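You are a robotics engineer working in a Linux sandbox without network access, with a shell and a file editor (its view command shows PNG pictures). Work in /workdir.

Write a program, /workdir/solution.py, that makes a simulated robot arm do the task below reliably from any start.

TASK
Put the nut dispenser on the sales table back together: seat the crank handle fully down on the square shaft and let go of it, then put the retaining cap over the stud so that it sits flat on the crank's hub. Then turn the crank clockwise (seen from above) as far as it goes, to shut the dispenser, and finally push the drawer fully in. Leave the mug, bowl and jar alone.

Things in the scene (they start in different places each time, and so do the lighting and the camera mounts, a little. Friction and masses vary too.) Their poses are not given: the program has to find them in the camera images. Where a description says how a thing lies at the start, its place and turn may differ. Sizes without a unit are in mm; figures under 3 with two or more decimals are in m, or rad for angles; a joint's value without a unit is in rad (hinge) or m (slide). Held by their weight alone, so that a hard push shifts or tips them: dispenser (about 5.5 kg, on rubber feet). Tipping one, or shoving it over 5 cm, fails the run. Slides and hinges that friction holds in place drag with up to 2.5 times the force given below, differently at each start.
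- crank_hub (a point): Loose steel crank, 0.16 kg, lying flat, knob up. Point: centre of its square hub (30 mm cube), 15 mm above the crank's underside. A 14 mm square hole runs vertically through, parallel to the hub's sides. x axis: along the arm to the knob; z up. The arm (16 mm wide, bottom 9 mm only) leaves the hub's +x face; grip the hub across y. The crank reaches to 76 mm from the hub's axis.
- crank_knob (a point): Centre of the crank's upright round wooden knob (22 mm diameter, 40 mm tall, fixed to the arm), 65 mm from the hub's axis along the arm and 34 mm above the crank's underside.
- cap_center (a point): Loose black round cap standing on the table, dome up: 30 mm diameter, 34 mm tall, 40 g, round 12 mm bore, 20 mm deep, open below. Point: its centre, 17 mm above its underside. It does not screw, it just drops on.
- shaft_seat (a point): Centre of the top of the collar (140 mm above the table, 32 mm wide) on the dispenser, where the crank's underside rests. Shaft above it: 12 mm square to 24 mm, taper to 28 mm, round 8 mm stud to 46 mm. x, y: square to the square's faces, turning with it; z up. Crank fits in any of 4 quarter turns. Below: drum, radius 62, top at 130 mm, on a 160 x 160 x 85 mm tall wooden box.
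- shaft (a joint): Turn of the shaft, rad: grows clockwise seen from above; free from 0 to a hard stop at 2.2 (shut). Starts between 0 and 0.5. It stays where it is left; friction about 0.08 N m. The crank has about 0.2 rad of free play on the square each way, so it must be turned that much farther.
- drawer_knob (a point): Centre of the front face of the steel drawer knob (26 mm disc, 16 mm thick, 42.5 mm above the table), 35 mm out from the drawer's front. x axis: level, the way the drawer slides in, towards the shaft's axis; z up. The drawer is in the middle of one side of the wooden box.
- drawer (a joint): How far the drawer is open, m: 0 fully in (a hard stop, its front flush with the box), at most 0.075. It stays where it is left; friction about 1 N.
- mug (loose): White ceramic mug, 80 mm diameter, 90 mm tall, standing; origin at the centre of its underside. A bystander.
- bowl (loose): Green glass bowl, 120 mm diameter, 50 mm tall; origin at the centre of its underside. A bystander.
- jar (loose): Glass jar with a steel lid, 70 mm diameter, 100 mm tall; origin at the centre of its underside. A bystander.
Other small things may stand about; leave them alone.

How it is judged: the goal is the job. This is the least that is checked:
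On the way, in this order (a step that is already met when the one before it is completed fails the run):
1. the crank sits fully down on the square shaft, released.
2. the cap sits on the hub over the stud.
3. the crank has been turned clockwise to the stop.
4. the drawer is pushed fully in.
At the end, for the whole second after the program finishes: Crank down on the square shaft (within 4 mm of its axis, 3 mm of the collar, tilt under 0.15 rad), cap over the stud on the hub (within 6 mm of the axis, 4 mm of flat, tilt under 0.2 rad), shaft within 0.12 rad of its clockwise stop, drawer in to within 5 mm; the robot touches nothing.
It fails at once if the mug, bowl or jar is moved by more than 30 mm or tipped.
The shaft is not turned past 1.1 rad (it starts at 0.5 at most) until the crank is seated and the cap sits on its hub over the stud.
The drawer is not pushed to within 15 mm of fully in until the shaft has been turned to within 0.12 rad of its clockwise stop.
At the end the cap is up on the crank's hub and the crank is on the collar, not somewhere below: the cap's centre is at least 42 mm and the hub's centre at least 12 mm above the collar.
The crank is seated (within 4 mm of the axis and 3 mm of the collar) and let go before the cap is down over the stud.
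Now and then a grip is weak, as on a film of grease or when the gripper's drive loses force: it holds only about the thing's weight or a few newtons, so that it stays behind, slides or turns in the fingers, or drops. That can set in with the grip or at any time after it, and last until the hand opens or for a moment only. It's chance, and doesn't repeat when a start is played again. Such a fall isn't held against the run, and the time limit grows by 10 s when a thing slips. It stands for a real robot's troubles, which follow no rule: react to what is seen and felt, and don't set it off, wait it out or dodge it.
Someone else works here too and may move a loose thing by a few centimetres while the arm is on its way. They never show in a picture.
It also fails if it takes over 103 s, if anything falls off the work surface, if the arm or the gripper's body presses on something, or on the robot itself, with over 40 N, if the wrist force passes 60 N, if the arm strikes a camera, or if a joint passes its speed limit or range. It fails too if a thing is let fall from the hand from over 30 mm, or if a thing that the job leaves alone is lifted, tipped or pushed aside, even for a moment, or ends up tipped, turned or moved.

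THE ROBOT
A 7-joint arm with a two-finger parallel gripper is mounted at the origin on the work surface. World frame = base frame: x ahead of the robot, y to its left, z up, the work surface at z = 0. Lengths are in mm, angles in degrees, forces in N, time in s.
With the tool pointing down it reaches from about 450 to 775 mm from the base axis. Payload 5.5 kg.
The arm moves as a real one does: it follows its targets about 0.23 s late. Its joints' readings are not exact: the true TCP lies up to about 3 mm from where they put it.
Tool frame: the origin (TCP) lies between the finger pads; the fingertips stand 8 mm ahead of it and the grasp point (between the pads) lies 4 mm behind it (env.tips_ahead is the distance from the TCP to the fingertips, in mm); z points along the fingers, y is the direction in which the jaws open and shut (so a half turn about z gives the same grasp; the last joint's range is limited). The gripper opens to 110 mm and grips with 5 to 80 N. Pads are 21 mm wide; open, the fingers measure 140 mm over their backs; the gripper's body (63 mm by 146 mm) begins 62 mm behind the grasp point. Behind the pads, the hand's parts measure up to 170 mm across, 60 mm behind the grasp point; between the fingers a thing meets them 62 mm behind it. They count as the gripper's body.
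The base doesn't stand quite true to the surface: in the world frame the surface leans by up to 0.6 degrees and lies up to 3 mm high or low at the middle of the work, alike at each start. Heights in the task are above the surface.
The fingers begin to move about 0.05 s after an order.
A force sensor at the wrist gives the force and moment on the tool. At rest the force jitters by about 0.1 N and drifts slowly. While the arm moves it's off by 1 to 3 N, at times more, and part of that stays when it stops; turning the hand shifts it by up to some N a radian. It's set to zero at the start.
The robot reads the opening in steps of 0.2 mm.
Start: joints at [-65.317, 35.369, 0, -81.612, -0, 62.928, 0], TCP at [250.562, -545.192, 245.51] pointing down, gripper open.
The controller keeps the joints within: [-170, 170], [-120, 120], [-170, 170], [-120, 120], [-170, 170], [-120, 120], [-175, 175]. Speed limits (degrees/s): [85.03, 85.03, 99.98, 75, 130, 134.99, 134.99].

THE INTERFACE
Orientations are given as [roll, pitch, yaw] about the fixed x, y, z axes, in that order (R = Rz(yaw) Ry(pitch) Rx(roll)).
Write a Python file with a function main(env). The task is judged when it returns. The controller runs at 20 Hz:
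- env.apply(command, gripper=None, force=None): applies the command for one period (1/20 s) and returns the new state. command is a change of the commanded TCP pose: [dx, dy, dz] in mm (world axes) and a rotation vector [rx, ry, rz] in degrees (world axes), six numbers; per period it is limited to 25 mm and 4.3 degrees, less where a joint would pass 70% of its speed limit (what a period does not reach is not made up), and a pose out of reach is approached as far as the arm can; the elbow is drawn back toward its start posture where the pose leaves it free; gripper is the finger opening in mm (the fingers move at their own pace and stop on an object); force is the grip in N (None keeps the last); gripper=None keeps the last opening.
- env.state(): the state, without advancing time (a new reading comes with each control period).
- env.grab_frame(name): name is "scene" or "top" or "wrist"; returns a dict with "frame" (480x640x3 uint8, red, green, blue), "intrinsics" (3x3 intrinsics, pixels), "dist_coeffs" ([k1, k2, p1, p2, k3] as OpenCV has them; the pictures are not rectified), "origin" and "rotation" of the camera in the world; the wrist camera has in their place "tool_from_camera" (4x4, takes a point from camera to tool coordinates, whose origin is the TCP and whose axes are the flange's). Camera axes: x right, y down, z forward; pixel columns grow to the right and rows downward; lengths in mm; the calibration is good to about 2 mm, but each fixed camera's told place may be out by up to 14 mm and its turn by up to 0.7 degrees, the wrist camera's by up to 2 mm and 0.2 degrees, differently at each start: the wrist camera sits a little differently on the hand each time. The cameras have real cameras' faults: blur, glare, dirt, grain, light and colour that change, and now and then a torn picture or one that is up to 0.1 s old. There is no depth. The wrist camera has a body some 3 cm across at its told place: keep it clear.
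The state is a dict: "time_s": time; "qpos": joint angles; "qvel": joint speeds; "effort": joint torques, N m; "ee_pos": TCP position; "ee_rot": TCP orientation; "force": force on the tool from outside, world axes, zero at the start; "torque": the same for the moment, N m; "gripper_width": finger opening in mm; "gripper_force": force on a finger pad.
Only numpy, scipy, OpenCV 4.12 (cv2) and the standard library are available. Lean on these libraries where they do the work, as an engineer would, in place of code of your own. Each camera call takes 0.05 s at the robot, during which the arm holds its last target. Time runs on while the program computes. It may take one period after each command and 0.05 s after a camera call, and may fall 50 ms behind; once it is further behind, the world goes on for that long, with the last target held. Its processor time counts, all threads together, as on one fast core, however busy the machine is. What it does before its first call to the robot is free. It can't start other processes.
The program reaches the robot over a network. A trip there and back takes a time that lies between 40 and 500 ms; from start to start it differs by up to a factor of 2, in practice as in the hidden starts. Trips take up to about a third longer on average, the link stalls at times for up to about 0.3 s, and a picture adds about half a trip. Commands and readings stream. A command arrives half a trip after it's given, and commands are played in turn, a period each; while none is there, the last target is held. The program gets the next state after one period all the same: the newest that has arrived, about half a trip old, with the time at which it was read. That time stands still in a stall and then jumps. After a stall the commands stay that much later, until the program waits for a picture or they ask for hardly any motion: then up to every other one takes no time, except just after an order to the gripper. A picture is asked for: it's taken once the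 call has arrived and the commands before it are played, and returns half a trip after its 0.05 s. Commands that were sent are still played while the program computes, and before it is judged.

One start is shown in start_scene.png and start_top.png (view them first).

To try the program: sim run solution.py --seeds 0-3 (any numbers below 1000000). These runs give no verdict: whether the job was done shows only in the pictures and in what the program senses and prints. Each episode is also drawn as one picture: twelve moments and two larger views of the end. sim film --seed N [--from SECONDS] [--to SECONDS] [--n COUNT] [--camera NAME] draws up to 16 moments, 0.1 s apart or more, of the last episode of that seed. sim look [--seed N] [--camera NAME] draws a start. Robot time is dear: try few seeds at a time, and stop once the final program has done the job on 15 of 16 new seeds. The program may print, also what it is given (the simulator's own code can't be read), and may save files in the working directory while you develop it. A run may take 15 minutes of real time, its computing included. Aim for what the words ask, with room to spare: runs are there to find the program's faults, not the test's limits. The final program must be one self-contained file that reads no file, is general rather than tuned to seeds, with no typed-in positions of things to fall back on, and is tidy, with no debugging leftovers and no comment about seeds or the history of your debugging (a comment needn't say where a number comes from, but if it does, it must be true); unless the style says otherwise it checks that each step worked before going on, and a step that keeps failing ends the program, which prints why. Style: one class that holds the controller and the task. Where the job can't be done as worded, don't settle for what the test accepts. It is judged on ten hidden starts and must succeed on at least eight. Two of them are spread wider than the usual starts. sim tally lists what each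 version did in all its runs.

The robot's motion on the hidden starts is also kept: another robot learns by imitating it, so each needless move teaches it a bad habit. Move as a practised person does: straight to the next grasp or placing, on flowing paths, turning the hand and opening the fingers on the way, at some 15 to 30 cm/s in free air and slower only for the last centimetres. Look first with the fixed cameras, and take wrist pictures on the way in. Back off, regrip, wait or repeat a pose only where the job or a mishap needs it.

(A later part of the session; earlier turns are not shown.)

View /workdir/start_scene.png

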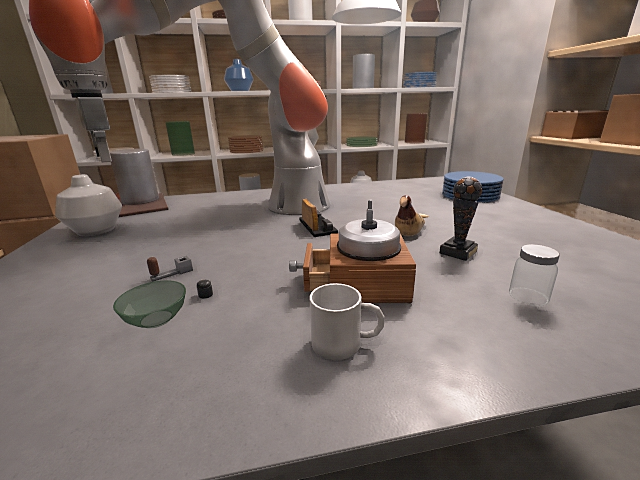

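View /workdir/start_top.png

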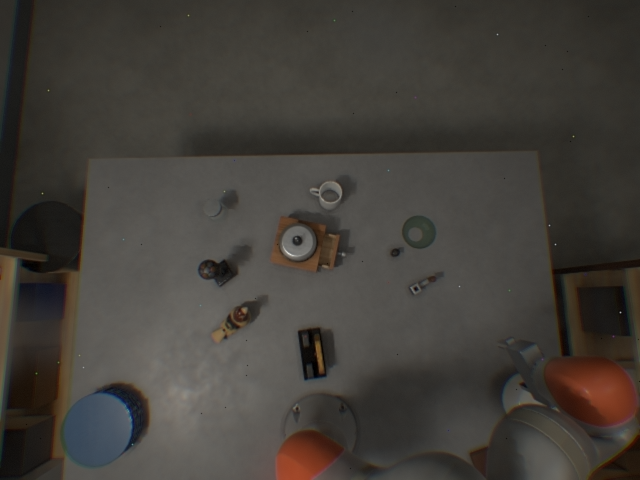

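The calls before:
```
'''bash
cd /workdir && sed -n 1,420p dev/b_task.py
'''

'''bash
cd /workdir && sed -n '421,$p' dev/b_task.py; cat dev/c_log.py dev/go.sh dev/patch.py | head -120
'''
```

```text


# ---------------------------------------------------------------- paths

def hand_down(yaw):
    return Rotation.from_euler("xyz", [180, 0, yaw], degrees=True)


def joint_angles(hands):
    """Joints 1, 2, 4, 6 and 7 for hand poses [x, y, z, yaw] that point down, with the elbow up."""
    hands = np.asarray(hands, float)
    out, up = apart(hands, (0, 0)), hands[..., 2] + 275.5 - 360
    elbow = np.arccos(np.clip((out ** 2 + up ** 2 - 420 ** 2 - 400 ** 2) / (2 * 420 * 400), -1, 1))
    shoulder = np.arctan2(out, up) - np.arctan2(400 * np.sin(elbow), 420 + 400 * np.cos(elbow))
    base = bearing(hands)
    return np.stack([base, *np.degrees([shoulder, -elbow, np.pi - shoulder - elbow]), base + 180 - hands[..., 3]], -1)


def rounded(corners, blend):
    """Closely spaced hand poses along a line of poses with its corners rounded."""
    u = np.linspace(0, 1, 25)[:, None]
    parts = [corners[:1]]
    for before, corner, after in zip(corners, corners[1:], corners[2:]):
        a, b = (corner + (end - corner) * min(0.5, blend / max(np.linalg.norm((end - corner)[:3]), 1e-6))
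                for end in (before, after))
        parts += [parts[-1][-1] * (1 - u) + a * u, a * (1 - u) ** 2 + 2 * corner * u * (1 - u) + b * u ** 2]
    return np.vstack(parts + [parts[-1][-1] * (1 - u) + corners[-1] * u])


def timed(path, speed, final_speed=0.0, acceleration=1100.0):
    """One pose per control period along a path, within the speeds of the hand and of the joints."""
    along = np.r_[0, np.cumsum(np.linalg.norm(np.diff(path, axis=0), axis=1))]
    if along[-1] < 0.01:
        return path[-1:]
    marks = np.linspace(0, along[-1], 150)
    path = np.stack([np.interp(marks, along, column) for column in path.T], 1)
    steps = np.diff(path, axis=0)
    least = np.max(np.c_[np.linalg.norm(steps[:, :3], axis=1) / speed, np.abs(steps[:, 3]) / 82,
                         np.abs(np.diff(joint_angles(path), axis=0)) / JOINT_SPEEDS], 1)
    limit = np.r_[0, (marks[1] / np.maximum(least[1:], least[:-1])) ** 2, final_speed ** 2]
    rate = np.sqrt((limit + 2 * acceleration * np.abs(marks[:, None] - marks)).min(1))
    times = np.r_[0, np.cumsum(2 * marks[1] / (rate[1:] + rate[:-1]))]
    ticks = np.linspace(0, times[-1], int(times[-1] / PERIOD) + 2)[1:]
    return np.stack([np.interp(ticks, times, column) for column in path.T], 1)


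# ---------------------------------------------------------------- the robot and its job

class Assembler:
    """Drives the arm and does the job. A hand pose is [x, y, z, yaw], with the fingers pointing down."""

    def __init__(self, env):
        self.env = env
        self.state = env.state()
        self.attitude = Rotation.from_euler("xyz", self.state["ee_rot"], degrees=True)
        self.hand = np.r_[self.state["ee_pos"], 180 + self.state["qpos"][0] - self.state["qpos"][6]]
        self.home = self.hand.copy()
        self.opening = self.grip = None
        self.stale = 0                # periods since the last fresh reading
        self.held = None              # pose in the hand of the part it holds
        self.table = 0.0              # the table's height as the wrist camera has it
        self.box = self.crank = self.cap = self.mug = self.bowl = None
        self.overhead_box = None      # the box as the overhead camera has it
        self.lean = np.zeros(3)       # how far the collar stands off the centre of the box
        self.shaft_turn = LOOSEST / 2
        self.drawer_open = DRAWER_TRAVEL
        self.doubtful = set()         # parts whose place is so unsure that they are first looked for from high up
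        self.searched = []            # places where a part was looked for in vain

    def do_job(self):
        self.attempt(self.survey, "find the things", 3)
        self.attempt(self.fit_crank, "seat the crank", 5)
        self.attempt(self.fit_cap, "put the cap on", 5)
        self.attempt(self.turn_crank, "turn the crank to its stop", 3)
        self.attempt(self.shut_drawer, "push the drawer in", 3)
        self.report("done")

    def attempt(self, step, aim, tries):
        """A step gives None when it has worked, and otherwise says what went wrong."""
        for _ in range(tries):
            trouble = step()
            if trouble is None:
                return
            self.report(f"trying to {aim}: {trouble}")
        raise RuntimeError(f"could not {aim}: {trouble}")

    def report(self, text):
        print(f"{self.state['time_s']:5.1f} s  {text}")

    # ------------------------------------------------------------ moving

    @property
    def position(self):
        return np.asarray(self.state["ee_pos"])

    @property
    def yaw(self):
        return self.hand[3] + wrap(self.state["ee_rot"][2] - self.hand[3])

    @property
    def force(self):
        return np.asarray(self.state["force"])

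    @property
    def width(self):
        return self.state["gripper_width"]

    @property
    def seat(self):
        return self.box[:3] + self.lean + [0, 0, SEAT]

    def command(self, hand):
        hand = np.array(hand, float)
        target = hand_down(hand[3])
        change = np.r_[hand[:3] - self.hand[:3], (target * self.attitude.inv()).as_rotvec(degrees=True)]
        before = self.state["time_s"]
        self.state = self.env.apply(change, gripper=self.opening, force=self.grip)
        self.stale = self.stale + 1 if self.state["time_s"] == before else 0
        self.hand, self.attitude = hand, target

    def follow(self, path, speed, final_speed=0.0, until=None):
        """Run along a path. Gives True if `until` cut it short."""
        for hand in timed(path, speed, final_speed):
            self.command(hand)
            if until and until():
                return True
        return False

    def move(self, *points, yaw=None, speed=280.0, final_speed=0.0, blend=60.0, until=None):
        """Flow past the points to the last one, turning the hand as it travels sideways."""
        corners = np.vstack([self.hand, np.c_[np.array(points), np.full(len(points), self.hand[3])]])
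        if yaw is not None:
            level = np.cumsum(apart(corners[1:], corners[:-1]))
            corners[1:, 3] += (yaw - self.hand[3]) * (level / level[-1] if level[-1] > 1 else 1)
        path = rounded(corners, blend)
        radius = apart(path, (0, 0))
        path[:, :2] *= np.maximum(1, min(REACH[0], radius[0], radius[-1]) / radius)[:, None]
        return self.follow(path, speed, final_speed, until)

    def route(self, goal):
        """Points that lead to a goal above the table, clear of the dispenser and the low things around it."""
        here, clear = self.hand[:3], self.box[2] + SEAT + 90
        distance = apart(here, goal)
        if distance < 60:
            return [goal]
        line = np.linspace(here, goal, 30)[:22]
        over = line[apart(line, self.box) < 135]
        if len(over):
            return [at_height(here, max(here[2], clear + 5)), at_height(over[-1], max(goal[2], clear)), goal]
        return [at_height(here, 140), goal] if here[2] < 110 else [goal]

    def settle(self, within=0.4):
        """Wait until the arm has caught up with its target; if it can't, take its pose as the target."""
        for _ in range(40):
            if np.linalg.norm(self.position - self.hand[:3]) + abs(self.yaw - self.hand[3]) < within:
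                return
            self.command(self.hand)
        self.hand = np.r_[self.position, self.yaw]
        self.attitude = Rotation.from_euler("xyz", self.state["ee_rot"], degrees=True)

    def creep(self, path, speed, felt, give=None):
        """Go slowly along a path until something is felt, and then stop pressing. Gives True on contact.

        The target never runs far ahead of the last reading, which bounds the force when the link stalls.
        `give` says by how much to shift the path in each period.
        """
        shift = np.zeros(4)
        for hand in timed(path, speed, speed):
            for _ in range(15):
                in_step = self.stale < 2 and np.linalg.norm(self.hand[:3] - self.position) < 0.45 * speed + 0.8
                if give and in_step:
                    shift[:2] += give()
                self.command(hand + shift if in_step else self.hand)
                if felt():
                    self.command(np.r_[self.position, self.yaw])
                    return True
                if in_step:
                    break
        return False

    def line_to(self, point):
        return np.array([self.hand, np.r_[point, self.hand[3]]])

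    def lower(self, floor, stages, limit):
        """Lower the hand through stages of (height above the floor, speed), yielding to sideways forces.

        Gives the height at which it meets lasting resistance, or None. A brief touch is a taper guiding the part.
        """
        rest, pressing = self.force, 0

        def give():
            push = (self.force - rest)[:2]
            return 0.025 * (push - np.clip(push, -1.5, 1.5))

        def felt():
            nonlocal pressing
            pressing = pressing + (not self.stale) if (self.force - rest)[2] > limit else 0
            return pressing >= (3 if self.position[2] - floor > 5 else 1)

        for height, speed in stages:
            if self.creep(self.line_to(at_height(self.hand, floor + height)), speed, felt, give):
                return self.position[2] - floor
        return None

    def fingers(self, opening):
        """Order the fingers and wait until they are there or press on something."""
        self.opening = opening
        closing = opening < self.width
        for _ in range(25):
            self.command(self.hand)
            if abs(self.width - opening) < 4 or closing and self.state["gripper_force"] > 0.6 * self.grip:
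                return

    def release(self):
        self.fingers(OPEN)
        self.held = None

    def dropped(self):
        return self.width < 20

    def wrist_excess(self, point, yaw):
        """How far the last joint would be beyond its working range."""
        return np.maximum(np.abs(bearing(np.asarray(point)) + 180 - yaw) - WRIST_RANGE, 0)

    def nearest_yaw(self, point, yaw):
        """Of the hand's turns that make the same grasp, the one that is quickest to reach."""
        options = self.hand[3] + wrap(yaw - self.hand[3], 180) + np.array([0, -180, 180])
        return options[(np.abs(options - self.hand[3]) + 1000 * self.wrist_excess(point, options)).argmin()]

    def in_hand(self, pose):
        """A thing's pose relative to the hand as it is now."""
        frame = make_pose(self.position, self.yaw)
        return make_pose((pose[:3] - frame[:3]) @ attitude(frame), pose[3] - frame[3], pose[4])

    def held_pose(self):
        frame = make_pose(self.position, self.yaw)
        return make_pose(placed([self.held[:3]], frame)[0], self.held[3] + frame[3], self.held[4])

    def hand_for(self, point, yaw):
        """Where the hand must be, at a yaw, for the part it holds to be at a point."""
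        return point[:3] - attitude(make_pose(point, yaw)) @ self.held[:3]

    # ------------------------------------------------------------ looking

    def fixed_view(self, name):
        shot = self.env.grab_frame(name)
        self.state = self.env.state()
        view = make_view(shot, shot["origin"], Rotation.from_euler("xyz", shot["rotation"], degrees=True).as_matrix(), 0.8)
        return view, tone_maps(view, 4)

    def wrist_view(self):
        """A wrist picture. The arm coasts meanwhile, and has come about two thirds of the way when it is taken."""
        before = self.state
        shot = self.env.grab_frame("wrist")
        self.state = self.env.state()
        position = np.average([before["ee_pos"], self.position], 0, [1, 2])
        tool = Rotation.from_euler("xyz", [before["ee_rot"], self.state["ee_rot"]], degrees=True).mean([1, 2]).as_matrix()
        mount = np.asarray(shot["tool_from_camera"])
        view = make_view(shot, position + tool @ mount[:3, 3], tool @ mount[:3, :3])
        inner, outer = self.width / 2 + (-1.5 if self.held is None else 6), self.width / 2 + FINGER_THICKNESS + 1
        parts = [block([-12, 12], [side * inner, side * outer], [-66, 9]) for side in (-1, 1)]
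        parts.append(block([-21, 32], [-90, 90], [-66]))
        return hidden_by(view, [position + part @ tool.T for part in parts])

    def off_dispenser(self, points):
        return (apart(points, self.box) > 100) & (apart(points, self.box[:3] - 90 * heading(self.box[3])) > 60)

    def free_table(self, points):
        """Where a loose part could stand within reach."""
        radius = apart(points, (0, 0))
        free = self.off_dispenser(points) & (radius > REACH[0] - 35) & (radius < REACH[1] + 35)
        for centre, size in [(self.mug, 45), (self.bowl, 50)] + [(place, 25) for place in self.searched]:
            free &= apart(points, centre) > size
        return free

    def beside_crank(self, points):
        knob = self.crank[:3] + CRANK_ARM * heading(self.crank[3])
        return self.free_table(points) & (apart(points, self.crank) > 34) & (apart(points, knob) > 28)

    def survey(self):
        """Find everything roughly with the fixed cameras."""
        (top, tones), scene = self.fixed_view("top"), self.fixed_view("scene")
        self.box, score = spot_dispenser(top, tones, WORK_AREA)
        if score < FAIR_FIT:
            return "no dispenser in the overhead picture"
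        self.overhead_box = self.box
        opening, score = measure_drawer(top, self.box)
        if score > 0.5 and opening > 15:
            self.drawer_open = opening
        self.mug = spot_mug(top, tones, WORK_AREA, self.off_dispenser)
        self.bowl = spot_bowl(top, tones, WORK_AREA)
        return self.pick_out_crank(top, tones) or self.pick_out_cap(top, tones, scene)

    def pick_out_crank(self, top, tones):
        poses, scores = spot_cranks(top, tones, WORK_AREA, self.free_table)
        if scores.max() < 0.02:
            return "no crank in the overhead picture"
        self.crank = poses[scores.argmax()]

    def pick_out_cap(self, top, tones, scene):
        """Shadows can pass for the cap from above, so the scene camera gives a second opinion."""
        poses, scores = spot_caps(top, tones, WORK_AREA, self.beside_crank)
        best = np.argsort(-scores)[:6]
        poses, scores = poses[best], scores[best] + 0.3 * second_opinion(*scene, poses[best, :3] + [0, 0, 17])
        if scores.max() < 0.6:
            return "no cap in the fixed cameras' pictures"
        self.cap = poses[scores.argmax()]
        if np.any((scores > scores.max() - 0.25) & (apart(poses, self.cap) > 50)):
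            self.doubtful.add("cap")

    def look_again(self, searched, pick_out, name):
        """Stand aside and use the fixed cameras, after a part wasn't where it was expected."""
        self.searched.append(searched)
        self.doubtful.add(name)
        self.move(*self.route(self.home[:3]), yaw=self.nearest_yaw(self.home, self.hand[3]))
        self.attempt(pick_out, f"find the {name} again", 3)

    def find_crank_again(self, searched):
        self.look_again(searched, lambda: self.pick_out_crank(*self.fixed_view("top")), "crank")

    def find_cap_again(self, searched):
        self.look_again(searched, lambda: self.pick_out_cap(*self.fixed_view("top"), self.fixed_view("scene")), "cap")

    def update_box(self, pose):
        """Take the wrist camera's pose of the box, and correct what only the overhead camera has seen alike."""
        if self.overhead_box is not None:
            shift = (pose - self.overhead_box)[:3] * [1, 1, 0]
            self.mug, self.bowl, self.cap = self.mug + shift, self.bowl + shift, self.cap + make_pose(shift)
        self.box, self.overhead_box = pose, None

    def sight_from_above(self, guess, measure):
        """Look over a wide patch of the table from above everything on it. Gives the part's pose or None."""
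        for forward in (0, 60):
            goal = at_height(guess, 255) + forward * heading(self.hand[3])
            self.move(*self.route(goal), yaw=self.nearest_yaw(goal, self.hand[3]))
            self.settle(10)
            pose, score = measure(self.wrist_view(), at_height(guess, self.table), 160)
            if score > FAIR_FIT:
                return pose
        return None

    def close_in(self, name, pose, measure, yaw_for):
        """Come down over a part, measuring it on the way in and again just above it. Gives its pose or None."""
        if name in self.doubtful:
            self.doubtful.remove(name)
            pose = self.sight_from_above(pose, measure)
        misses = 0
        for look in range(6):
            if pose is None or misses == 3:
                break
            goal = at_height(pose, self.table + (75 if look and not misses else 125)) + 25 * misses * heading(self.hand[3])
            self.move(*self.route(goal), yaw=yaw_for(pose), final_speed=0 if look else 100)
            if look:
                self.settle(6)
            view = self.wrist_view()
            found, score = measure(view, at_height(pose, self.table), 70)
            if score < FAIR_FIT:
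                misses += 1
                continue
            shift, pose = apart(found, pose), found
            if look:
                self.measure_neighbours(view, pose, name)
                if not misses and shift < 25 and abs(yaw_for(pose) - self.hand[3]) < 15:
                    return pose
            misses = 0
        return None

    def measure_neighbours(self, view, part, name):
        """Bring up to date the things that may be in the way of the hand."""
        def updated(vessel, rim):
            if apart(vessel, part) > 140:
                return vessel
            pose, score = measure_rim(view, at_height(vessel, self.table), *rim)
            return pose[:3] if score > CLEAR_FIT else vessel

        self.bowl, self.mug = updated(self.bowl, BOWL), updated(self.mug, MUG)
        if name == "crank" and apart(self.cap, part) < 100:
            pose, score = measure_cap(view, at_height(self.cap, self.table), 45, lambda poses: apart(poses, part) > 28)
            if score > CLEAR_FIT:
                self.cap = pose

    def clearance(self, point, yaws, mind_cap=False):
        """Room around the open hand at a point near the table, for each yaw."""
        box = placed(edges_along(square(80, 0), 15)[:, :3], self.box)
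        front = -80 - self.drawer_open
        drawer = placed(np.vstack([block(np.linspace(-80, front, 5), np.linspace(-58, 58, 9), [0]),
                                   block([front - 18, front - 35], [-13, 0, 13], [0])]), self.box)
        tall = np.vstack([self.mug + ring(MUG[0] + 2, 0, 32), box])
        low = [self.mug + ring(MUG[0] + 26, 0, 32), self.bowl + ring(BOWL[0], 0, 48), box, drawer]
        low += [self.cap[:3] + ring(CAP_WIDTH / 2, 0)] * mind_cap

        def gap(obstacles, half):
            local = np.abs((obstacles - point[:3]) @ attitude(np.outer(yaws, [0, 0, 0, 1, 0])))[..., :2] - half
            return (np.linalg.norm(np.maximum(local, 0), axis=2) + np.minimum(local.max(2), 0)).min(1)

        return np.minimum(gap(tall, (32, 85)), gap(np.vstack(low), (PAD_HALF, OPEN / 2 + FINGER_THICKNESS)))

    def roomy_yaw(self, point, start, onward, mind_cap=False):
        """The yaw for taking a round thing: clear of its neighbours, and on the way from one yaw to the next."""
        yaws = np.arange(-30, 390, 3.0)
        cost = (np.abs(yaws - start) + np.abs(yaws - onward) + 0.2 * np.abs(yaws - (start + onward) / 2)
                + 15 * np.maximum(25 - self.clearance(point, yaws, mind_cap), 0) + 1000 * self.wrist_excess(point, yaws))
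        return yaws[cost.argmin()]

    def grasp(self, pose, yaw):
        """Go straight down on a part and close the fingers."""
        self.move(pose[:3] + [0, 0, GRASP_HEIGHT + 38], pose[:3] + [0, 0, GRASP_HEIGHT], yaw=yaw, speed=170, blend=12)
        self.settle(3)
        self.fingers(0)
        self.held = make_pose([0, 0, -GRASP_HEIGHT], 180 * round((pose[3] - yaw) / 180))

    def lift_off(self, height):
        """Points that take a held part up, first out from under the bowl's rim if it stands there."""
        here = self.hand[:3]
        overlap = BOWL[0] + 22 - apart(here, self.bowl)
        if overlap < 0 or here[2] > BOWL[1]:
            return [at_height(here, max(here[2], height))]
        aside = here + overlap * heading(bearing(here - self.bowl))
        return [aside + [0, 0, 4], aside + [0, 0, 10], at_height(aside, height)]
```

```text
    def lost(self, name, pickup):
        """Note that a part has slipped out, and give the pose near which it should have landed."""
        self.opening, self.held = OPEN, None
        if self.position[2] < 110:
            return pickup
        self.doubtful.add(name)
        return make_pose(at_height(self.position, self.table), pickup[3])

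    # ------------------------------------------------------------ the crank

    def fit_crank(self):
        trouble = self.pick_crank() if self.held is None else None
        return trouble or self.present_crank() or self.seat_crank()

    def pick_crank(self):
        self.opening, self.grip = OPEN, 40
        pose = self.close_in("crank", self.crank, measure_crank, lambda crank: self.nearest_yaw(crank, crank[3]))
        if pose is None:
            self.find_crank_again(self.crank)
            return "it wasn't where it was expected"
        self.table = np.clip(pose[2], -5, 5)
        self.crank = make_pose(at_height(pose, self.table), pose[3])
        if self.clearance(pose, [pose[3]], True)[0] < 4:
            self.slide_crank_clear()
            return "there was no room for the fingers, so it has been slid clear"
        self.grasp(self.crank, self.hand[3] + wrap(pose[3] - self.hand[3], 180))
        if abs(self.width - HUB) > 4:
            self.release()
            return "the fingers missed the hub"

    def slide_crank_clear(self):
        """Take the crank by its knob and slide it to where there is room around its hub."""
        knob = self.crank[:3] + CRANK_ARM * heading(self.crank[3])
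        yaw = self.roomy_yaw(knob, self.hand[3], self.hand[3], True)

        def room(shift):
            return min(self.clearance(self.crank[:3] + shift, [self.crank[3]], True)[0],
                       self.clearance(knob + shift, [yaw], True)[0] + 10, apart(knob + shift, (0, 0)) - REACH[0] + 35)

        shift = max(ring(38, 0, 24), key=lambda shift: room(shift) + 0.5 * room(shift / 2))
        self.move(knob + [0, 0, 80], knob + [0, 0, 42], yaw=yaw, speed=170, blend=12)
        self.settle(3)
        self.fingers(0)
        self.move(knob + [0, 0, 44], knob + shift + [0, 0, 44], speed=100, blend=1)
        self.settle(3)
        self.release()
        self.move(knob + shift + [0, 0, 80], speed=170, final_speed=100)
        self.crank = self.crank + make_pose(shift)

    def cranking_yaw(self, crank_yaw):
        """The hand's yaw for taking the knob, and how far the last joint would overrun its range."""
        options = crank_yaw % 180 + np.array([0, 180, 360])
        knobs = self.seat + CRANK_ARM * heading(crank_yaw - np.array([0, self.turn_left()]))
        excess = np.maximum(self.wrist_excess(knobs[0], options), self.wrist_excess(knobs[1], options - self.turn_left()))
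        return options[excess.argmin()], excess.min()

    def turn_left(self):
        return SHUT + PLAY - self.shaft_turn

    def seating_yaw(self):
        """The quarter turn for the crank that takes least turning of the hand and leaves room for cranking."""
        now = self.hand[3] + self.held[3]
        options = now + wrap(self.box[3] - self.shaft_turn - now, 90) + 90 * np.arange(-2, 3)
        costs = []
        for option in options:
            radius = apart(self.seat + CRANK_ARM * heading(option - np.linspace(0, self.turn_left(), 9)), (0, 0))
            costs.append(abs(option - now) + 10 * max(REACH[0] - radius.min(), radius.max() - REACH[1], 0)
                         + 20 * self.cranking_yaw(option)[1]
                         + 50 * self.wrist_excess(self.seat, option - self.held[3] + np.array([-15, 15])).max())
        return options[np.argmin(costs)] - self.held[3]

    def present_crank(self):
        """Carry the crank to where one picture shows both its hub and, beside its arm, the shaft."""
        yaw = self.seating_yaw()
        beside = min((self.seat + 35 * heading(yaw) + 40 * heading(yaw + side) for side in (90, -90)),
                     key=lambda point: apart(point, self.hand))
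        goal = beside + [0, 0, STUD + GRASP_HEIGHT + 20]
        if self.move(*self.lift_off(170 if apart(self.hand, self.box) > 130 else goal[2]), goal, yaw=yaw, until=self.dropped):
            self.crank = self.lost("crank", self.crank)
            return "it slipped out of the fingers"
        self.settle()
        for _ in range(3):
            view = self.wrist_view()
            if self.dropped():
                self.crank = self.lost("crank", self.crank)
                return "it slipped out of the fingers"
            pose, crank_score = measure_held_crank(view, self.held_pose())
            held = self.in_hand(pose)
            view = hidden_by(view, [placed(solid, pose) for solid in (HUB_SOLID, ARM_SOLID, KNOB_SOLID)])
            box, box_score = measure_box(view, self.box, 40)
            shaft, shaft_score = measure_shaft(view, box)
            if min(crank_score, box_score, shaft_score) > CLEAR_FIT:
                break
        if crank_score < FAIR_FIT or abs(held[4]) > 4 or held[2] < -GRASP_HEIGHT - 9:
            self.put_crank_back()
            return "it has turned or slid in the fingers"
        self.held = held
        if box_score < FAIR_FIT:
            return "the dispenser isn't to be seen"
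        self.update_box(box)
        self.table += np.clip(held[2] + GRASP_HEIGHT, -3, 3)
        if shaft_score > FAIR_FIT:
            self.lean, self.shaft_turn = (shaft - box)[:3], np.clip(box[3] - shaft[3], 0, LOOSEST)
        print('DBG held', self.held.round(2), 'box', box.round(1), 'lean', self.lean.round(2), 'turn', self.shaft_turn, np.round([crank_score, box_score, shaft_score], 2))

    def put_crank_back(self):
        """Lay a crank that hangs askew back where it was, on an arc that rolls it about its tip however it droops."""
        yaw = self.hand[3] + wrap(self.crank[3] - self.held[3] - self.hand[3])
        yaw = min((yaw, yaw - 360, yaw + 360), key=lambda option: self.wrist_excess(self.crank, option))
        tip = np.array([76, 0, -GRASP_HEIGHT])
        droops = np.outer(np.linspace(72, 0, 30), [0, 0, 0, 0, 1]) + [0, 0, 0, self.crank[3], 0]
        arc = placed([[76, 0, 3]], self.crank) - placed([tip], droops)[:, 0]
        high = self.seat[2] + STUD + 100
        if self.move(at_height(self.hand, high), at_height(arc[0], high - 40), arc[0] + [0, 0, 22], yaw=yaw,
                     final_speed=60, until=self.dropped):
            self.crank = self.lost("crank", self.crank)
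            return
        self.grip = 6
        self.follow(np.vstack([self.hand, np.c_[arc, np.full(len(arc), yaw)]]), 80)
        self.settle(2)
        self.release()

    def seat_crank(self):
        """Lower the crank over the stud and onto the square in a light grip, and let go."""
        yaw = self.hand[3] + wrap(self.box[3] - self.shaft_turn - self.held[3] - self.hand[3], 90)
        goal, grasp_turn = self.hand_for(self.seat, yaw), self.held[3]
        self.move(goal + [0, 0, STUD + 17], goal + [0, 0, STUD + 4], yaw=yaw, speed=170, blend=10)
        self.grip = 12
        self.settle(5)
        height = self.lower(goal[2], [(SQUARE + 3, 45), (SQUARE - 7, 20), (3, 40), (-9, 10)], 7)
        print('DBG crank height', height, self.force.round(1), 'gave', (self.hand[:2] - goal[:2]).round(2))
        if height is not None and height > SQUARE + 10:
            self.grip = 40
            return "it came down on the stud"
        for _ in range(2):
            if height is not None and height > 8:
                height = self.twist_crank_down()
            self.release()
            self.crank = make_pose(self.seat, self.hand[3] + grasp_turn)
            for _ in range(3):
                pose, score = measure_released_crank(self.wrist_view(), self.crank)
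                print('DBG released', (pose[:3] - self.seat).round(2), round(wrap(pose[3] - yaw, 180), 1), round(score, 2))
                if score > FAIR_FIT:
                    break
            else:
                if height is not None and height < 5:
                    return None
                break
            self.crank, height = pose, pose[2] - self.seat[2]
            if height < 8:
                return None
            self.move(pose[:3] + [0, 0, GRASP_HEIGHT], yaw=pose[3] - grasp_turn, speed=100)
            self.settle(2)
            self.fingers(0)
        self.find_crank_again(self.seat)
        return "it isn't down on the shaft"

    def twist_crank_down(self):
        """With the crank resting on the square's shoulder, try other turns. Gives the height at which it ends."""
        self.report("the crank has caught on the square, twisting it")
        yaw = self.hand[3]
        toward_middle = 1 if self.shaft_turn > LOOSEST / 2 else -1
        for twist in toward_middle * np.array([9, -9, 19, -19, 0]):
            shoulder = self.hand[:3].copy()
            self.move(shoulder + [0, 0, 3], speed=60)
            self.move(shoulder + [0, 0, 3], yaw=yaw + twist)
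            self.settle(3)
            height = self.lower(shoulder[2] - SQUARE - 2, [(SQUARE - 6, 8), (6, 30), (-7, 10)], 9)
            if height is None or height < 10:
                self.shaft_turn -= twist
                break
        return height

    # ------------------------------------------------------------ the cap

    def fit_cap(self):
        yaw = self.cranking_yaw(self.crank[3])[0]
        trouble = self.pick_cap(yaw) if self.held is None else None
        return trouble or self.present_cap(yaw) or self.seat_cap()

    def pick_cap(self, onward):
        self.opening, self.grip = OPEN, 20
        planned = self.roomy_yaw(self.cap, self.hand[3], onward)

        def yaw_for(cap):
            roomy = self.clearance(cap, [planned])[0] > 15
            return planned if roomy else self.roomy_yaw(cap, planned, planned)

        pose = self.close_in("cap", self.cap, lambda *where: measure_cap(*where, self.off_dispenser), yaw_for)
        if pose is None:
            self.find_cap_again(self.cap)
            return "it wasn't where it was expected"
        self.cap = pose
        self.grasp(pose, yaw_for(pose))
        if abs(self.width - CAP_WIDTH) > 5:
            self.release()
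            return "the fingers missed it"

    def present_cap(self, yaw):
        """Carry the cap to above the stud, and measure it and the dispenser in one picture."""
        goal = self.seat + [0, 0, 70 + GRASP_HEIGHT]
        distance = apart(self.hand, goal)
        way = [*self.lift_off(150), at_height(goal + (self.hand[:3] - goal) * 110 / distance, goal[2])] if distance > 130 else []
        if self.move(*way, goal, yaw=yaw, until=self.dropped):
            self.cap = self.lost("cap", self.cap)
            return "it slipped out of the fingers"
        self.settle(0.8)
        looks = []
        while len(looks) < 3:
            view = self.wrist_view()
            if self.dropped():
                self.cap = self.lost("cap", self.cap)
                return "it slipped out of the fingers"
            pose, cap_score = measure_held_cap(view, self.held_pose())
            solids = [placed(CAP_SOLID, pose)] + [placed(solid, self.crank) for solid in (ARM_SOLID, KNOB_SOLID)]
            box, box_score = measure_box(hidden_by(view, solids), self.box, 12)
            looks.append((min(cap_score, box_score), self.in_hand(pose), box if box_score > FAIR_FIT else self.box))
            if looks[-1][0] > CLEAR_FIT:
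                break
        _, self.held, box = max(looks, key=lambda look: look[0])
        print('DBG cap held', self.held.round(2), 'box', (box - self.box).round(2), np.round([cap_score, box_score], 2))
        self.box = make_pose(at_height(box, (box[2] + self.box[2]) / 2), box[3])

    def put_cap_back(self):
        self.grip = 20
        yaw = self.roomy_yaw(self.cap, self.hand[3], self.hand[3])
        self.move(*self.route(self.cap[:3] + [0, 0, 125]), self.cap[:3] + [0, 0, GRASP_HEIGHT + 20], yaw=yaw)
        self.grip = 6
        self.settle(3)
        self.lower(self.cap[2] + GRASP_HEIGHT, [(0, 20)], 5)
        self.release()

    def seat_cap(self):
        """Lower the cap over the stud onto the hub in a light grip, and let go."""
        top = self.seat + [0, 0, HUB]
        goal = self.hand_for(top, self.hand[3])
        self.move(goal + [0, 0, 30], goal + [0, 0, 20], speed=120, blend=5)
        self.grip = 8
        self.settle(5)
        height = self.lower(goal[2], [(3, 30), (-9, 10)], 6)
        print('DBG cap height', height, self.force.round(1), 'gave', (self.hand[:2] - goal[:2]).round(2))
        if height is not None and height > 8:
            self.put_cap_back()
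            return "it came down on the stud"
        self.release()
        for _ in range(3):
            pose, score = measure_held_cap(self.wrist_view(), make_pose(top, self.hand[3]))
            print('DBG cap released', (pose[:3] - top).round(2), round(score, 2))
            if score > FAIR_FIT and apart(pose, top) < 6 and pose[2] - top[2] < 6:
                return None
        self.find_cap_again(self.seat)
        return "it isn't on the hub"

    # ------------------------------------------------------------ shutting

    def turn_crank(self):
        """Cage the knob loosely, so that nothing binds, and take it round until the stop is felt."""
        axis, start = self.seat + [0, 0, 32], self.crank[3]
        yaw = self.hand[3] + wrap(start - self.hand[3], 180)
        knob = axis + CRANK_ARM * heading(start)
        self.move(at_height((axis + knob) / 2, self.hand[2]), knob, yaw=yaw, speed=170)
        self.settle(8)
        self.grip = 30
        self.fingers(KNOB_WIDTH + 5)

        def arc(first, last):
            turns = np.linspace(first, last, 100)
            return np.c_[axis + CRANK_ARM * heading(start - turns), yaw - turns]

        def turned():
            return yaw - self.yaw

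        def resistance():
            return self.force @ heading(start - turned() + 90)

        expected = self.turn_left() + wrap(start - (self.box[3] - self.shaft_turn), 90)
        rest = self.force
        jammed = self.follow(arc(0, expected), 100, 20, lambda: np.linalg.norm(self.force - rest) > 25)
        if not jammed:
            self.settle(13)
            drag = min(resistance(), rest @ heading(start - turned() + 90) + 6)
            self.creep(arc(expected, expected + 35), 18, lambda: resistance() - drag > 6)
        print('DBG turned', round(turned(), 1), 'expected', round(expected, 1), jammed)
        overshoot = turned() - expected
        self.fingers(OPEN)
        if -3 < overshoot < 27:
            return None
        self.find_knob()
        return "the stop wasn't felt where it should be"

    def find_knob(self):
        """Look where the crank now points, and bring the open hand round to its knob."""
        above = self.seat + [0, 0, 110]
        self.move(at_height(self.hand, above[2]), above + 45 * heading(self.hand[3]))
        self.settle(1)
        pose = measure_turned_crank(self.wrist_view(), make_pose(self.seat))[0]
        self.shaft_turn += (self.crank[3] - pose[3] + 20) % 360 - 20
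        self.crank = pose
        knob = self.seat + CRANK_ARM * heading(pose[3])
        self.move(at_height(knob, above[2]), yaw=self.cranking_yaw(pose[3])[0])
        self.move(knob + [0, 0, 45])

    def shut_drawer(self):
        """Push the drawer's knob with the side of the closed fingers until the stop is felt."""
        inward = heading(self.box[3])
        shut = self.box[:3] - (DRAWER_SHUT + PAD_HALF) * inward + [0, 0, 45]
        base = bearing(shut)
        yaw = base + 180 + np.clip(wrap(self.box[3] - base - 180), -WRIST_RANGE, WRIST_RANGE)
        self.move(*self.route(shut - (self.drawer_open - 12) * inward + [0, 0, 90]), yaw=yaw)
        self.settle(8)
        opening, score = measure_drawer(self.wrist_view(), self.box)
        self.opening = 0
        print('DBG drawer', round(opening, 1), round(self.drawer_open, 1), round(score, 2))
        opening = max(opening, self.drawer_open) if score > 0.5 else DRAWER_TRAVEL
        front = shut - (opening + 10) * inward
        self.move(front + [0, 0, 50], front, shut - 5 * inward, speed=120, blend=12, final_speed=6)
        self.settle(4)
        rest = self.force
        stopped = self.creep(self.line_to(shut + 10 * inward), 5, lambda: (rest - self.force) @ inward > 6)
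        self.drawer_open = (shut - self.position) @ inward
        print('DBG drawer left', round(self.drawer_open, 1))
        self.move(self.hand[:3] - 14 * inward, self.hand[:3] - 20 * inward + [0, 0, 85], speed=200)
        if not stopped or self.drawer_open > 8:
            return "the stop wasn't felt where it should be"


def main(env):
    assembler = Assembler(env)
    try:
        assembler.do_job()
    except RuntimeError as error:
        assembler.report(f"stopping: {error}")


# ---- development logging only
import pickle as _pk, hashlib as _hl, os as _os
_main = main
def main(env):
    G = globals(); f = [None]
    def rec(*a):
        if f[0]: _pk.dump(a, f[0]); f[0].flush()
    class Proxy:
        tips_ahead = env.tips_ahead
        def state(s): return env.state()
        def apply(s, c, gripper=None, force=None):
            st = env.apply(c, gripper=gripper, force=force); rec('step', c, gripper, force, st); return st
        def grab_frame(s, n):
            b = env.state(); sh = env.grab_frame(n)
            if not f[0]:
                k = _hl.md5(repr(sh['origin']).encode()).hexdigest()[:6]; print('LOG', k); f[0] = open(f'/workdir/data/run_{k}.pkl', 'wb')
            rec('shot', n, sh, b, env.state()); return sh
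    import time as _t
    def wrapm(name):
        fn = G[name]
        def w(view, *a, **k):
            t = _t.process_time(); r = fn(view, *a, **k)
            rec('meas', name, view.origin, view.rotation, np.packbits(view.clear), [x if not callable(x) else None for x in a], r, _t.process_time() - t); return r
        G[name] = w
    for n in list(G):
        if n.startswith('measure_') and n != 'measure_held': wrapm(n)
    _main(Proxy())
#!/bin/bash
# usage: go.sh seeds
cd /workdir; cat dev/a_vision.py dev/b_task.py > solution.py; cat solution.py dev/c_log.py > dev/run.py
sim run dev/run.py --seeds $1 | tee data/last.txt | grep -v -e '^  printed' -e LOG; cat data/last.txt >> data/all.txt
python3 - <<'P'
import re,os
t=open('/workdir/data/last.txt').read()
for s,k in re.findall(r'seed (\d+): .*?LOG (\w{6})',t,re.S):
    n=0
    while os.path.exists(f'/workdir/data/s{s}_{n}.pkl'): n+=1
    os.rename(f'/workdir/data/run_{k}.pkl',f'/workdir/data/s{s}_{n}.pkl')
P
s=open('/workdir/dev/a_vision.py').read()
def rep(a,b):
    global s
    assert a in s,a
    s=s.replace(a,b)
rep("""    for slide in (-12, -8, -4, 4):""","""    for slide in (-6, -10, -14):""")
rep("""        slid, score = fit_edges(view, model(view, slid), slid, spread, (3, 2))
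        fits.append((slid, score - 0.05))
    return max(fits, key=lambda fit: fit[1])""","""        fits.append(fit_edges(view, model(view, slid), slid, spread, (3, 2)))
    return fits[np.argmax([fits[0][1] + 0.12] + [score for _, score in fits[1:]])]""")
rep("[3, 3, 1, 0.1, 0.2]","[3, 3, 1.2, 0.1, 0.2]")
rep("    if score > 0.5:\n        return pose, score\n    options","    if score > 0.55:\n        return pose, score\n    options")
V=s
s=open('/workdir/dev/b_task.py').read()
rep("else 3.5), self","else 6), self")
a=s.index("    def put_crank_back");b=s.index("    def seat_crank")
s=s[:a]+'''    def put_crank_back(self):
        """Lay a crank that hangs askew back where it was, on an arc that rolls it about its tip however it droops."""
        yaw = self.hand[3] + wrap(self.crank[3] - self.held[3] - self.hand[3])
        yaw = min((yaw, yaw - 360, yaw + 360), key=lambda option: self.wrist_excess(self.crank, option))
        tip = np.array([76, 0, -GRASP_HEIGHT])
        droops = np.outer(np.linspace(72, 0, 30), [0, 0, 0, 0, 1]) + [0, 0, 0, self.crank[3], 0]
        arc = placed([[76, 0, 3]], self.crank) - placed([tip], droops)[:, 0]
        high = self.seat[2] + STUD + 100
        if self.move(at_height(self.hand, high), at_height(arc[0], high - 40), arc[0] + [0, 0, 22], yaw=yaw,
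                     final_speed=60, until=self.dropped):
            self.crank = self.lost("crank", self.crank)
            return
        self.grip = 6
        self.follow(np.vstack([self.hand, np.c_[arc, np.full(len(arc), yaw)]]), 80)
        self.settle(2)
        self.release()

'''+s[b:]
rep("""            self.held = held if crank_score > FAIR_FIT else make_pose(self.held, self.held[3], 70)
""","")
rep("held[2] < -GRASP_HEIGHT - 11:","held[2] < -GRASP_HEIGHT - 9:")
rep('return "it turned in the fingers"\n        self.held = held\n        if box_score < FAIR','return "it has turned or slid in the fingers"\n        self.held = held\n        if box_score < FAIR')
a=s.index("        for _ in range(3):\n            if self.dropped():\n                self.cap");b=s.index("    def put_cap_back")
s=s[:a]+'''        looks = []
        while len(looks) < 3:
            view = self.wrist_view()
            if self.dropped():
                self.cap = self.lost("cap", self.cap)
                return "it slipped out of the fingers"
            pose, cap_score = measure_held_cap(view, self.held_pose())
            solids = [placed(CAP_SOLID, pose)] + [placed(solid, self.crank) for solid in (ARM_SOLID, KNOB_SOLID)]
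            box, box_score = measure_box(hidden_by(view, solids), self.box, 12)
            looks.append((min(cap_score, box_score), self.in_hand(pose), box if box_score > FAIR_FIT else self.box))
            if looks[-1][0] > CLEAR_FIT:
                break
        _, self.held, box = max(looks, key=lambda look: look[0])
        print('DBG cap held', self.held.round(2), 'box', (box - self.box).round(2), np.round([cap_score, box_score], 2))
        self.box = make_pose(at_height(box, (box[2] + self.box[2]) / 2), box[3])

'''+s[b:]
rep("""        if not self.move(*way, goal, yaw=yaw, until=self.dropped):
            self.settle(0.8)
""","""        if self.move(*way, goal, yaw=yaw, until=self.dropped):
            self.cap = self.lost("cap", self.cap)
            return "it slipped out of the fingers"
        self.settle(0.8)
""")
rep("""            self.grip = 20
            return "it came down on the stud\"""","""            self.put_cap_back()
            return "it came down on the stud\"""")
rep("""        yaw = self.roomy_yaw(self.cap, self.hand[3], self.hand[3])
""","""        self.grip = 20
        yaw = self.roomy_yaw(self.cap, self.hand[3], self.hand[3])
""")
rep("self.cap[:3] + [0, 0, GRASP_HEIGHT + 18], yaw=yaw)","self.cap[:3] + [0, 0, GRASP_HEIGHT + 20], yaw=yaw)")
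rep("        self.drawer_open = measure_drawer(top, self.box)[0]\n","        opening, score = measure_drawer(top, self.box)\n        if score > 0.5 and opening > 15:\n            self.drawer_open = opening\n")
open('/workdir/dev/b_task.py','w').write(s);open('/workdir/dev/a_vision.py','w').write(V)
```

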